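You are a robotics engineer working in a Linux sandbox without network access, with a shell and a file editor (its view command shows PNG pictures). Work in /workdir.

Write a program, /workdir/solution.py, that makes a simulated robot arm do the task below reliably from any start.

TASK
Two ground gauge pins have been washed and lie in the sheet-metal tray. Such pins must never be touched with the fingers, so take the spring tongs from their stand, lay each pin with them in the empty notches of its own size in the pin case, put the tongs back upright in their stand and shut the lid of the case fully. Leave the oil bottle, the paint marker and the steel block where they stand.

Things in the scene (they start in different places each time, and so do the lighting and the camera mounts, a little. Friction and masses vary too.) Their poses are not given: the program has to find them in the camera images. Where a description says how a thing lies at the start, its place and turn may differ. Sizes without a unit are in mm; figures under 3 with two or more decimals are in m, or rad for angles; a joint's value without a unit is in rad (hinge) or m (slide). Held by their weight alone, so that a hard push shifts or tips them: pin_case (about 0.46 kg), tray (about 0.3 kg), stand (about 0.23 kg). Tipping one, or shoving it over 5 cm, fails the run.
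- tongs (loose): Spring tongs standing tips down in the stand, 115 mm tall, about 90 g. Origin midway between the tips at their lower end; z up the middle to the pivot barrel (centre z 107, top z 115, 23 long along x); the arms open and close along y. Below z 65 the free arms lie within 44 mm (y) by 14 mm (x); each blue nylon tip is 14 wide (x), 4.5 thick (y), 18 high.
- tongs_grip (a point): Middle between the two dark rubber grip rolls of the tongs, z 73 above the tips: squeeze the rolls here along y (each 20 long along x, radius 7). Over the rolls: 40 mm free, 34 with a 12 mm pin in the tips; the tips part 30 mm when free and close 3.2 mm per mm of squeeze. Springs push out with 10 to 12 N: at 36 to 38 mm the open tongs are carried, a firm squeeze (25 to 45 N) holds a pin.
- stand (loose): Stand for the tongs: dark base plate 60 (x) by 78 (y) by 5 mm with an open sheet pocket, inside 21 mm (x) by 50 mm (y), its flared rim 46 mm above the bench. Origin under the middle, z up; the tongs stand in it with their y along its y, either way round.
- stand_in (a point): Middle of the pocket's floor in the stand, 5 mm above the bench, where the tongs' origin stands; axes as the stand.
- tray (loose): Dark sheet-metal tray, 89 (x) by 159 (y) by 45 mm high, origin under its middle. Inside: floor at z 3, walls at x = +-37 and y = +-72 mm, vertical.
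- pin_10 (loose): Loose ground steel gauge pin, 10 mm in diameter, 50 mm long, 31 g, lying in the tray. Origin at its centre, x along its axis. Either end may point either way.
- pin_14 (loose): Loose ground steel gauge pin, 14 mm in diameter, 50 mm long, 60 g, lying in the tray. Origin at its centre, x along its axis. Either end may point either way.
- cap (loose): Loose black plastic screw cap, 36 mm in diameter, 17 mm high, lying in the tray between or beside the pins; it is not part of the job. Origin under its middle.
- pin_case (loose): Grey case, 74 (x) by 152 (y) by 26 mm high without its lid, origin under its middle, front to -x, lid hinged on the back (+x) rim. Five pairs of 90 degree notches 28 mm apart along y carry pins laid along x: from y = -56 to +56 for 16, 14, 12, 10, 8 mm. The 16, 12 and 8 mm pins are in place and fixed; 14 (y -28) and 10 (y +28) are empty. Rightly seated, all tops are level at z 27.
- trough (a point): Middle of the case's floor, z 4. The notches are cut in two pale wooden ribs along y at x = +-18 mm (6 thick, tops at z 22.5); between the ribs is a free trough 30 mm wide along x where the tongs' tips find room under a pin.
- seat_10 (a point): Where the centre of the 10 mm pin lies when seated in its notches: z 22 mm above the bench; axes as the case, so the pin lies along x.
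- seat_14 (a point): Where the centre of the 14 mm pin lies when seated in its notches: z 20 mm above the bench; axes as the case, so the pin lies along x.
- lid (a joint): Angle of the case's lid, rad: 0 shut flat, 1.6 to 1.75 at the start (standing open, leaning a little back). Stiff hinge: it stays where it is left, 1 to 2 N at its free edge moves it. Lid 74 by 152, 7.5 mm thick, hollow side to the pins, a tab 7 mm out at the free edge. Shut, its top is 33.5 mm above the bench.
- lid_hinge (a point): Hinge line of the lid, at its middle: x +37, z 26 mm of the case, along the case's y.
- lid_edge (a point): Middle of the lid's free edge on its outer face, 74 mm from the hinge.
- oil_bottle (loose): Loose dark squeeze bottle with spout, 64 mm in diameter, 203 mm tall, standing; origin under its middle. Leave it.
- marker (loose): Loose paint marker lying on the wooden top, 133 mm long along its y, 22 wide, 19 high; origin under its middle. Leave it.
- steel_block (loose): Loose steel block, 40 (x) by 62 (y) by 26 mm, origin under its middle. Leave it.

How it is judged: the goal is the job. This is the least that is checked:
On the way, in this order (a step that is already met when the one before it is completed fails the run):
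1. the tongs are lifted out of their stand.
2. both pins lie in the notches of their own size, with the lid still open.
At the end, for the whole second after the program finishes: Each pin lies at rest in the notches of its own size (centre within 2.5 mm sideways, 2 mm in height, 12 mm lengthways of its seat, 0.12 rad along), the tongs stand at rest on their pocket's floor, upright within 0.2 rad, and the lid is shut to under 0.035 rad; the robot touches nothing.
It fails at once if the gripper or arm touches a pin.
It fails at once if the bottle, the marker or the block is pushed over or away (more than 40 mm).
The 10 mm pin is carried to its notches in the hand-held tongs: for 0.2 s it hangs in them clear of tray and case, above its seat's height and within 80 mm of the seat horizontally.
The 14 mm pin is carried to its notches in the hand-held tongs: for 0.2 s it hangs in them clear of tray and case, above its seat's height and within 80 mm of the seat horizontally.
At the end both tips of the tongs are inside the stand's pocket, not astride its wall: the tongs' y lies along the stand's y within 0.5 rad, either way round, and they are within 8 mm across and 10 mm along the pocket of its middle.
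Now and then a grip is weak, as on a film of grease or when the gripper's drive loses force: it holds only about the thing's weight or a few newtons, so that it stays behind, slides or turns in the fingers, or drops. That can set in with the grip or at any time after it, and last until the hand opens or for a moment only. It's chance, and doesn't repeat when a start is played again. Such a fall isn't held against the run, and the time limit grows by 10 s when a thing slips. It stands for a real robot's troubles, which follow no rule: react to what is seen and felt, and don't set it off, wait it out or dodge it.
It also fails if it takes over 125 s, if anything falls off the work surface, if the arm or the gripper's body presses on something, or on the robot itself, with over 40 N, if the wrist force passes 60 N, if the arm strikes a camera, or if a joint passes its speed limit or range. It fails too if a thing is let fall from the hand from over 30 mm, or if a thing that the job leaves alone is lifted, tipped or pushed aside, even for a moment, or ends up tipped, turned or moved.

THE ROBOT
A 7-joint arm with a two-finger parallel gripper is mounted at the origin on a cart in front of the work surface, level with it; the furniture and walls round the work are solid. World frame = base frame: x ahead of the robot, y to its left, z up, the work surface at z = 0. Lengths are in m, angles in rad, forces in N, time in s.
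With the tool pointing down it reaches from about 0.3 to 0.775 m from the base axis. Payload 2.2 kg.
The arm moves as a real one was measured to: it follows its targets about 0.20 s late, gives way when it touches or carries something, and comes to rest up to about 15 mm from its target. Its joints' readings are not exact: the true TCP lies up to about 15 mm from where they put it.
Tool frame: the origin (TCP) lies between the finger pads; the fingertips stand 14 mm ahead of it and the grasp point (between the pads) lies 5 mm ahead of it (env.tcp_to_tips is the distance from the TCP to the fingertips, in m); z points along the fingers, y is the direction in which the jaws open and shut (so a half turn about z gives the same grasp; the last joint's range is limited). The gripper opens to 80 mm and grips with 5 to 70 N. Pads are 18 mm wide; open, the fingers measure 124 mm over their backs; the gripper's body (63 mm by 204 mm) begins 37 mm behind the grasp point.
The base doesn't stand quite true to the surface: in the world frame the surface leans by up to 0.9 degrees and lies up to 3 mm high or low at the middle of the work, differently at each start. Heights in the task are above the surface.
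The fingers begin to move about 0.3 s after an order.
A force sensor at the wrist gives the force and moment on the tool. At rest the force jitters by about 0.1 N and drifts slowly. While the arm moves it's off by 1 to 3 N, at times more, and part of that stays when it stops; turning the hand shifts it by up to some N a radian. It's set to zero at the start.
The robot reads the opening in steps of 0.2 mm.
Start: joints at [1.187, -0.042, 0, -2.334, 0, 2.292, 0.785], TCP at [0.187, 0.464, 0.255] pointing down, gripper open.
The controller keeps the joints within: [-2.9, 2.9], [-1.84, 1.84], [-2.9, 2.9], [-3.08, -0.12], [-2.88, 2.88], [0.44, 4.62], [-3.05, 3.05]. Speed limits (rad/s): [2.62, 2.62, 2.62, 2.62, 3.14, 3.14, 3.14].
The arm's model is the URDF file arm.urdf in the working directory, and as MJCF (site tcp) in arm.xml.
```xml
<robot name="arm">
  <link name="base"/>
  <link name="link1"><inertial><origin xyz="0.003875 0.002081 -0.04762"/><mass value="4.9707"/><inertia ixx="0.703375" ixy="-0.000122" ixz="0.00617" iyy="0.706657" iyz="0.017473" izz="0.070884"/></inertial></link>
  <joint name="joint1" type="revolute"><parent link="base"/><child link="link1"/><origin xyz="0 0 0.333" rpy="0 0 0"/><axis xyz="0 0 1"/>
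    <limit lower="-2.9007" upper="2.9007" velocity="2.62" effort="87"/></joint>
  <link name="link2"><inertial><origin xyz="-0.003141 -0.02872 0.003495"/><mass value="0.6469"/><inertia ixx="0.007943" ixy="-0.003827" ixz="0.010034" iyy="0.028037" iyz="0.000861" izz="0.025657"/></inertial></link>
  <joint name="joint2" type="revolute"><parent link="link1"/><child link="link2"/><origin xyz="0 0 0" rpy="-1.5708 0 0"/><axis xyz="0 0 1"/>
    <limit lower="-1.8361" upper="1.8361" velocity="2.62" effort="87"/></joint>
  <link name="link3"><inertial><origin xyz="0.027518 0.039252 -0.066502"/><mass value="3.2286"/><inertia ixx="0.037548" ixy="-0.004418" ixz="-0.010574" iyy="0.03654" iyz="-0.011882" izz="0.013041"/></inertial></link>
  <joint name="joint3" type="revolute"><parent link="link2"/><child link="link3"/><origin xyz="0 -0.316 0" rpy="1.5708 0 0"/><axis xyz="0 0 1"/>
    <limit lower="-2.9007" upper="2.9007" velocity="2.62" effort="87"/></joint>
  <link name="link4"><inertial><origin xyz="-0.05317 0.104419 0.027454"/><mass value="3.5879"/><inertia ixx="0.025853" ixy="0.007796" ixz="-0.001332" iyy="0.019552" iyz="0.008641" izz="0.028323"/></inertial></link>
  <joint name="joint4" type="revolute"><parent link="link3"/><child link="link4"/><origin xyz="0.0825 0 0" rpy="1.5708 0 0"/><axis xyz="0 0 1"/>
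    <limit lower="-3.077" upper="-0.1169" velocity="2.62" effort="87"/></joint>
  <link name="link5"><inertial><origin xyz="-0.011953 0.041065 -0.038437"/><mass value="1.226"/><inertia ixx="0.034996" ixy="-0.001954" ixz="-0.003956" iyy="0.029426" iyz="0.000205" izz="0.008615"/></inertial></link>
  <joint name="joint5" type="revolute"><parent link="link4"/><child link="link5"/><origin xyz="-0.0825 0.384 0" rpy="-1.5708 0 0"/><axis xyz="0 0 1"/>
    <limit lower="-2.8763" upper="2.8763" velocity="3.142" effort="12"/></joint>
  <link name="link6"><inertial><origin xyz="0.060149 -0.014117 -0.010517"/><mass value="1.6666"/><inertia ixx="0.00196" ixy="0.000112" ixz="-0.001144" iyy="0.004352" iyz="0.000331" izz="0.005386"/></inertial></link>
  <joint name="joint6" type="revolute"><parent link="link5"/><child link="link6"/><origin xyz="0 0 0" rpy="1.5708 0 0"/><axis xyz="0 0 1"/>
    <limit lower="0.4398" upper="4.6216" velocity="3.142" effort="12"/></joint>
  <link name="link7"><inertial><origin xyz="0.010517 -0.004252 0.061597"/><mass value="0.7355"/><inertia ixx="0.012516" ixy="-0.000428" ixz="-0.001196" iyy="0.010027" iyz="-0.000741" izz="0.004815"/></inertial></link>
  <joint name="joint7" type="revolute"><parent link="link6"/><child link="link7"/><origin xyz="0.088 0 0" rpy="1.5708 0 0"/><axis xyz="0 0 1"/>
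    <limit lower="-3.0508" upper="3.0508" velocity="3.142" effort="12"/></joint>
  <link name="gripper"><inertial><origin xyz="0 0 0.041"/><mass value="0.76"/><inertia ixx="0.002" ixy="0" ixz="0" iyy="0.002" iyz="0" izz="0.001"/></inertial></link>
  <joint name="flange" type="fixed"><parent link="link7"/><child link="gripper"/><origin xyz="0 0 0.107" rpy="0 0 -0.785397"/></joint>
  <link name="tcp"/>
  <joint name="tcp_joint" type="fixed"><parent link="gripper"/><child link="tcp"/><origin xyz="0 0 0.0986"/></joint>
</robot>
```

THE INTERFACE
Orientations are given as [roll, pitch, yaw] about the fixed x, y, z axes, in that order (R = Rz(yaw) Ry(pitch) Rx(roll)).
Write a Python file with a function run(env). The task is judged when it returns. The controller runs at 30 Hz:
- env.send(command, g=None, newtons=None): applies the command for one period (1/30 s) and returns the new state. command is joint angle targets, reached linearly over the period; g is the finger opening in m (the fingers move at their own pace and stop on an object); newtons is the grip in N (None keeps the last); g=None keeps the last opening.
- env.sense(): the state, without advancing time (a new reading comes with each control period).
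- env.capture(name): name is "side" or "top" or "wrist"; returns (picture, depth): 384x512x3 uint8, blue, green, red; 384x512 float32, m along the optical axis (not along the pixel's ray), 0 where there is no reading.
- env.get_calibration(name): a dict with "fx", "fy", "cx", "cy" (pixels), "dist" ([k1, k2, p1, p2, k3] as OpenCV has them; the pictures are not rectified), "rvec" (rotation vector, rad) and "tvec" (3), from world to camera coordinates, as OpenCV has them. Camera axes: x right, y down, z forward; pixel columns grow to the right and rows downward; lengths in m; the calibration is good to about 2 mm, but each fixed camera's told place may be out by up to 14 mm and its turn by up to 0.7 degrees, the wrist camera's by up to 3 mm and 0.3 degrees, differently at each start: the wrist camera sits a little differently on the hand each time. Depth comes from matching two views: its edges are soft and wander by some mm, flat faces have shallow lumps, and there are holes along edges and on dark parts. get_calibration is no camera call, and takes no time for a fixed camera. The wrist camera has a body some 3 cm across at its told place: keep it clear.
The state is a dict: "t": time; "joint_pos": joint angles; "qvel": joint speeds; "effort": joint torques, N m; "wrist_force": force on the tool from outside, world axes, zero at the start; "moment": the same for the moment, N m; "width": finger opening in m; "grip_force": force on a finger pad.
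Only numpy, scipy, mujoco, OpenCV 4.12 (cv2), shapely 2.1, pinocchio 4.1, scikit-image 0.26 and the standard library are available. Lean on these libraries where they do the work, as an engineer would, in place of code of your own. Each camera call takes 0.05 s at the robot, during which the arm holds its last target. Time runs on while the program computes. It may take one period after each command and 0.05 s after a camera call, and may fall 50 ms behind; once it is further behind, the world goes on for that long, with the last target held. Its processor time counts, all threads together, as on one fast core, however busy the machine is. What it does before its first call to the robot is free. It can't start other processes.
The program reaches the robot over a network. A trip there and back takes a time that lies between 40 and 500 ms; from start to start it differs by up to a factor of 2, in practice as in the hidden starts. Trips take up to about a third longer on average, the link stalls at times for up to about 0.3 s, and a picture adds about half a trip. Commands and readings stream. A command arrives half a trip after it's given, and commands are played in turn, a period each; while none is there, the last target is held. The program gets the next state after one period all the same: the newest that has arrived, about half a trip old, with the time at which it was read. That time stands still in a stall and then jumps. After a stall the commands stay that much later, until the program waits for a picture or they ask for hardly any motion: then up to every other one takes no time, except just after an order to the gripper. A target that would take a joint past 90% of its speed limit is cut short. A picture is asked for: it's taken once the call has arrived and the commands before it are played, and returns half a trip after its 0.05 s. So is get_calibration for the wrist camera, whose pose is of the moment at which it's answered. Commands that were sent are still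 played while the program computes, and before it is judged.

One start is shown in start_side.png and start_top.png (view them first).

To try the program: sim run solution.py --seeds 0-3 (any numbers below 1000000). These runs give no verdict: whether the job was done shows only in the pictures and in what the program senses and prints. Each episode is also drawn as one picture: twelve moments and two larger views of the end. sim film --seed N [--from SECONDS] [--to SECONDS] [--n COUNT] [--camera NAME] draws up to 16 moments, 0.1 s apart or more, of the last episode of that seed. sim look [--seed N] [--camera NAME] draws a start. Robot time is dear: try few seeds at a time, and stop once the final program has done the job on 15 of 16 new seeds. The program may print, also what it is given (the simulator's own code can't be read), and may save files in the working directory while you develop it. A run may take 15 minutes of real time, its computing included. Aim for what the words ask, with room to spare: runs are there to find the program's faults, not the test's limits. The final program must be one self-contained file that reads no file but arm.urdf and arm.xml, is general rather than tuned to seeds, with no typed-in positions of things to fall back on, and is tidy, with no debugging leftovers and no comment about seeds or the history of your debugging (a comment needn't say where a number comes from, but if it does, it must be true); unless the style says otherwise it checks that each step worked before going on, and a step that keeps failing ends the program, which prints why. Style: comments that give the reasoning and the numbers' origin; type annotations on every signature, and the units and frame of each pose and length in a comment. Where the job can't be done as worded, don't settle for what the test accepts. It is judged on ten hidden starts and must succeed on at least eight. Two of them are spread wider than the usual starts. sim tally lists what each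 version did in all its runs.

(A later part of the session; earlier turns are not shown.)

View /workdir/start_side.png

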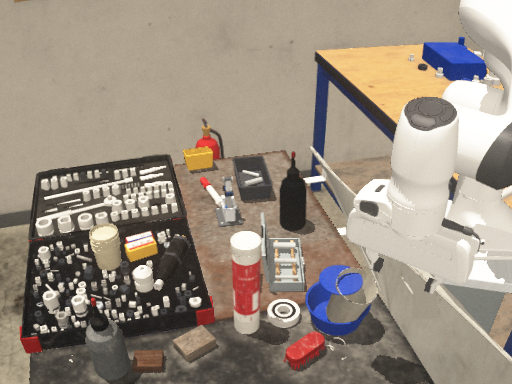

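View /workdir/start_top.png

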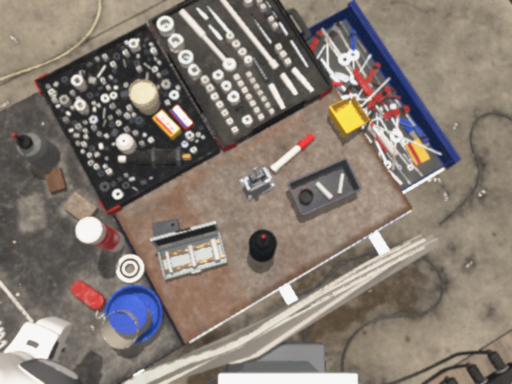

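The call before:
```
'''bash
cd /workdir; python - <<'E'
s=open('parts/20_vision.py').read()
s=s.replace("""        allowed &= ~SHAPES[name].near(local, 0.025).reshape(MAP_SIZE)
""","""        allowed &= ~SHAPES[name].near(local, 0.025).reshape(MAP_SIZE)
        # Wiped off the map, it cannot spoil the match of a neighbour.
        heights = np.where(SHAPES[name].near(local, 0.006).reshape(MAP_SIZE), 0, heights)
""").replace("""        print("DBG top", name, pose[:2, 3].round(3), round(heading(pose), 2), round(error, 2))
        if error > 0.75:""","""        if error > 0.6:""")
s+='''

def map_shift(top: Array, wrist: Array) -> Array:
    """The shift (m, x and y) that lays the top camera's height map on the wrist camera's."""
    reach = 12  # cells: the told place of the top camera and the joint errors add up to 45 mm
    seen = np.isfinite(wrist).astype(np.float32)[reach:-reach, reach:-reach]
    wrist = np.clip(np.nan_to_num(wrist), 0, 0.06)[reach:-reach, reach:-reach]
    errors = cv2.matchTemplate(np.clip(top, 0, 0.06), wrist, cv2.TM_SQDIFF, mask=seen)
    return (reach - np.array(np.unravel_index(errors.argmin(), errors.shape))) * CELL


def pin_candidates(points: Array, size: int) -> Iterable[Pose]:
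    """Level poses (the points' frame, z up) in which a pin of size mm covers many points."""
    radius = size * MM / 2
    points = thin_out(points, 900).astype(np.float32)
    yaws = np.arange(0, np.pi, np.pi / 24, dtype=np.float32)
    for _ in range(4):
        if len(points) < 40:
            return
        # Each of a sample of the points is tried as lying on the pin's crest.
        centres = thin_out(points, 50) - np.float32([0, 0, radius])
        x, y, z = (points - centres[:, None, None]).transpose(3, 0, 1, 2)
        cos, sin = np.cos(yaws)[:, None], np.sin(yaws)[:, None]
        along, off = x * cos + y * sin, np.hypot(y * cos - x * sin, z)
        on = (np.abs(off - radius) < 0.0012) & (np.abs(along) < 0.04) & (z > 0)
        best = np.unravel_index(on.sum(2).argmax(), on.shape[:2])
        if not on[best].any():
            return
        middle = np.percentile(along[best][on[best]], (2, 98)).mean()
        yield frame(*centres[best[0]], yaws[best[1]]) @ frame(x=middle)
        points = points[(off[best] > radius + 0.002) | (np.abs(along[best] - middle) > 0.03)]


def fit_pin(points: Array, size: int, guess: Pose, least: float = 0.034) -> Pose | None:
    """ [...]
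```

```text
seed 1: ran (50.44 s, 1.94 s of it while the program computed)
  peaks (forces smoothed over 0.04 s; joint_speed as a share of its limit): {'wrist_N': 2.59, 'joint_speed': 0.5}
  printed:
    4.2 DBG refit bottle 2705 0.63 [-4.5197 -7.7096  0.    ] 0.0
    4.2 DBG refit case 4568 0.72 [-6.1465 -3.2852  0.    ] 0.02
    4.2 DBG refit tray 1788 0.89 [-5.6634  2.2499  0.    ] -0.065
    4.2 DBG refit stand 403 0.76 [-6.2058 -1.825   0.    ] -0.1
    4.2 DBG mount [-2.4379  2.7874 -1.0076] 0.9988888888888889 5869
    4.2 DBG travel [ 0.4792  0.0672  0.1619  0.5284  0.0027 -0.0158] via [0.4985 0.0778 0.3801] ends [20. 20.] pen 0.0
    6.6 DBG refit stand 2081 0.92 [4.6434 3.4428 0.0405] 0.007
    6.6 DBG tongs 3635 0.9777777777777777 [-0.2331  0.0931  5.    ] -0.01626655846913884
    8.3 DBG arrive [ 0.6816 -0.0483  0.6977]
    9.3 DBG grip 0.037596 10.922384262084961
    10.3 DBG travel [ 0.489  -0.0951  0.1814  0.2489 -0.0017 -0.0159] via [ 0.4857 -0.0121  0.1814] ends [19.916 20.   ] pen 0.0
    12.2 DBG refit tray 9895 1.0 [ 4.0942  1.4161 -2.1089] 0.018
    12.2 DBG tips [0.4853 1.7441 0.0711] [ -0.1652   1.7288 -83.1329]
    12.2 DBG pin 10 [ 0.4946 -0.0964  0.0119] 0.918 0.001 0.003832094259560108
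    12.2 DBG pin 10 [ 0.5062 -0.1397  0.0077] 0.586 0.006 -0.0004430805519223214
    12.2 DBG pin 14 [ 0.4942 -0.096   0.0097] 0.921 0.001 -0.00036487613618373885
    12.2 DBG pick [ 0.4942 -0.094   0.0958  0.9195  0.0174 -0.0348] 25 0.0 1468
    12.2 DBG travel [ 0.4934 -0.0922  0.1458  0.9195  0.0174 -0.0348] via [ 0.4913 -0.0934  0.1812] ends [20. 20.] pen 0.0
    14.2 DBG tips [0.0028 0.248  0.007 ] [ -0.1624   1.9746 -83.1263]
    14.2 DBG refit tray 12945 0.99 [ 0.2846  0.5159 -0.1913] 0.007
    14.2 DBG pin 14 [ 0.4949 -0.0947  0.0097] 0.905 0.0 -0.00028704643994569793
    14.2 DBG pick [ 0.4949 -0.0926  0.0956  0.9029  0.0171 -0.0388] 25 0.0 2323
    15.5 DBG arrive [0.1596 0.1667 0.4976]
    16.8 DBG at pin [-0.1976  0.2351  6.1171] [0.2983 0.0109 0.1832]
    17.8 DBG squeeze 0.033499 34.997785915620625
    18.6 DBG place [ 0.4926  0.2093  0.1049  0.751   0.0122 -0.0433] 0.0
    18.6 DBG travel [ 0.4918  0.2109  0.1448  0.751   0.0122 -0.0433] via [0.4928 0.0602 0.1836] ends [20.     18.7338] pen 0.0
    21.4 DBG refit case 13713 0.85 [6.8532 4.3891 2.8144] 0.007
    21.4 DBG tips [-0.547   0.2804 -0.0452] [ -0.7095   2.2508 -83.1193]
    21.4 DBG held [ 1.9918 -0.6942  6.1976] [-0.0029  0.0039] [-0.1976  0.      6.1171] -8.748476937949005e-05
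    21.4 DBG place [ 0.4945  0.2163  0.1074  0.758  -0.0041 -0.0403] 0.0
    22.6 DBG arrive [-0.0541 -1.1872  0.3892]
    23.4 DBG arrive [ 0.1307 -0.2044 -0.0935]
    24.6 DBG release [-0.0227 -0.1549  1.851 ]
    27.3 DBG refit case 10834 0.83 [-0.1719 -0.2157  0.2073] -0.002
    27.3 DBG tips [ 0.2719 -0.2642  0.0181] [ -0.4376   1.9898 -83.1271]
    27.3 DBG pin 14 [0.4954 0.2162 0.0197] 0.744 0.0 -0.0012388227209448816
    27.3 DBG seated 14 [ 1.3139  0.7283 -0.3397] [-0.0133  0.    ]
    27.3 Done: lay the 14 mm pin.
    27.3 DBG pick [ 0.5065 -0.1378  0.0965  0.5841  0.0099 -0.0415] 21 0.0 0
    27.3 DBG travel [ 0.5057 -0.1358  0.1464  0.5841  0.0099 -0.0415] via [0.4995 0.0411 0.163 ] ends [20.     12.0206] pen 0.0
    30.0 DBG tips [ 0.2723 -0.2642  0.0201] [ -0.1652   1.7288 -83.1329]
    30.0 DBG refit tray 10197 1.0 [ 0.1008 -0.1512 -0.4714] 0.002
    30.0 DBG pin 10 [ 0.5063 -0.1398  0.0076] 0.566 0.008 -0.0005754131078720094
    30.0 DBG pick [ 0.5067 -0.1377  0.0958  0.5648  0.0149 -0.0386] 21 0.0 0
    31.3 DBG arrive [-0.0369  0.4661  0.3639]
    32.5 DBG at pin [-0.1235 -0.0392  4.108 ] [0.0689 0.0996 0.1906]
    33.4 DBG squeeze 0.032053 34.99732559546828
    34.4 DBG place [ 0.456   0.2566  0.1112  0.7564  0.0029 -0.033 ] 0.0
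    34.4 DBG travel [ 0.4551  0.2576  0.1512  0.7564  0.0029 -0.033 ] via [0.4807 0.0611 0.1837] ends [18.2274 19.1756] pen 0.0
    37.2 DBG refit case 11751 0.85 [0.1566 1.6906 0.4152] 0.002
    37.2 DBG tips [-0.5473  0.2802 -0.0462] [ -0.7127   2.005  -83.1268]
    37.2 DBG held [ 1.4068 -0.5506  4.2749] [0.0125 0.0062] [-0.1235  0.      4.108 ] -0.00017184314571717382
    37.2 DBG place [ 0.4548  0.2576  0.1117  0.7577 -0.006  -0.0348] 0.0
    38.6 DBG arrive [ 2.3077 -0.7644  0.5134]
    39.4 DBG arrive [ 0.4566 -0.1169  0.1639]
    40.6 DBG release [-0.1814 -1.3495  1.9951]
    43.2 DBG refit case 9811 0.86 [-0.0106 -0.1481  0.2191] 0.007
    43.2 DBG tips [ 0.275  -0.0161  0.026 ] [ -0.4376   1.9899 -83.1271]
    43.2 DBG pin 10 [0.4563 0.2576 0.0216] 0.752 0.001 0.0025047584250569343
    43.2 DBG pin 10 [0.5143 0.3207 0.0216] 2.615 -0.009 0.015
    43.2 DBG pin 10 [0.4563 0.2576 0.0216] 0.752 0.001 0.0025046815909445285
    43.2 DBG pin 10 [0.5144 0.3161 0.0217] 2.293 -0.005 0.015
    43.2 Trying again to lay the 10 mm pin: the 10 mm pin does not lie in its notches.
    43.2 DBG travel [ 0.4938 -0.0921  0.1786  0.2757  0.0046 -0.0154] via [0.4736 0.0835 0.1786] ends [20. 20.] pen 0.0
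    45.9 DBG refit tray 10129 1.0 [0.1207 0.0792 0.6416] -0.016
    45.9 DBG tips [ 0.2723 -0.2642  0.0201] [ -0.1652   1.7288 -83.1329]
    45.9 DBG pin 10 [ 0.4811 -0.0472  0.0019] 1.385 0.03 -0.0064976138481870295
    45.9 DBG pin 10 [ 0.475  -0.048   0.0019] 1.309 0.015 -0.0064001046074554325
    45.9 Trying again to lay the 10 mm pin: the 10 mm pin is nowhere to be seen.
    45.9 DBG travel [ 0.4937 -0.0922  0.1792  0.2595  0.0029 -0.0146] via [ 0.4938 -0.0923  0.1792] ends [20. 20.] pen 0.0
    47.3 DBG refit tray 9939 0.99 [0.0456 0.2718 0.1113] -0.002
    47.3 DBG tips [ 0.  0. -0.] [ -0.1652   1.7288 -83.1329]
    47.3 DBG pin 10 [ 0.4782 -0.0476  0.0018] 1.304 0.005 -0.006278580282814801
    47.3 DBG pin 10 [ 0.4835 -0.0499  0.0018] 1.486 -0.015 -0.0064944386202842
    47.3 Trying again to lay the 10 mm pin: the 10 mm pin is nowhere to be seen.
    47.3 DBG travel [ 0.4937 -0.0919  0.1794  0.258   0.0027 -0.0145] via [ 0.4939 -0.0913  0.1794] ends [20. 20.] pen 0.0
    48.8 DBG refit tray 9958 0.99 [-0.0084 -0.9164 -0.0168] -0.004
    48.8 DBG tips [ 0.  0. -0.] [ -0.1652   1.7288 -83.1329]
    48.8 DBG pin 10 [ 0.4786 -0.0484  0.0019] 0.907 -0.0 -0.006145909889601171
    48.8 Stopped: could not lay the 10 mm pin: the 10 mm pin is nowhere to be seen.
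    DUMP afd53a1a
seed 1 drawn, picture: /workdir/pics/film_28_1.png
1 run
```

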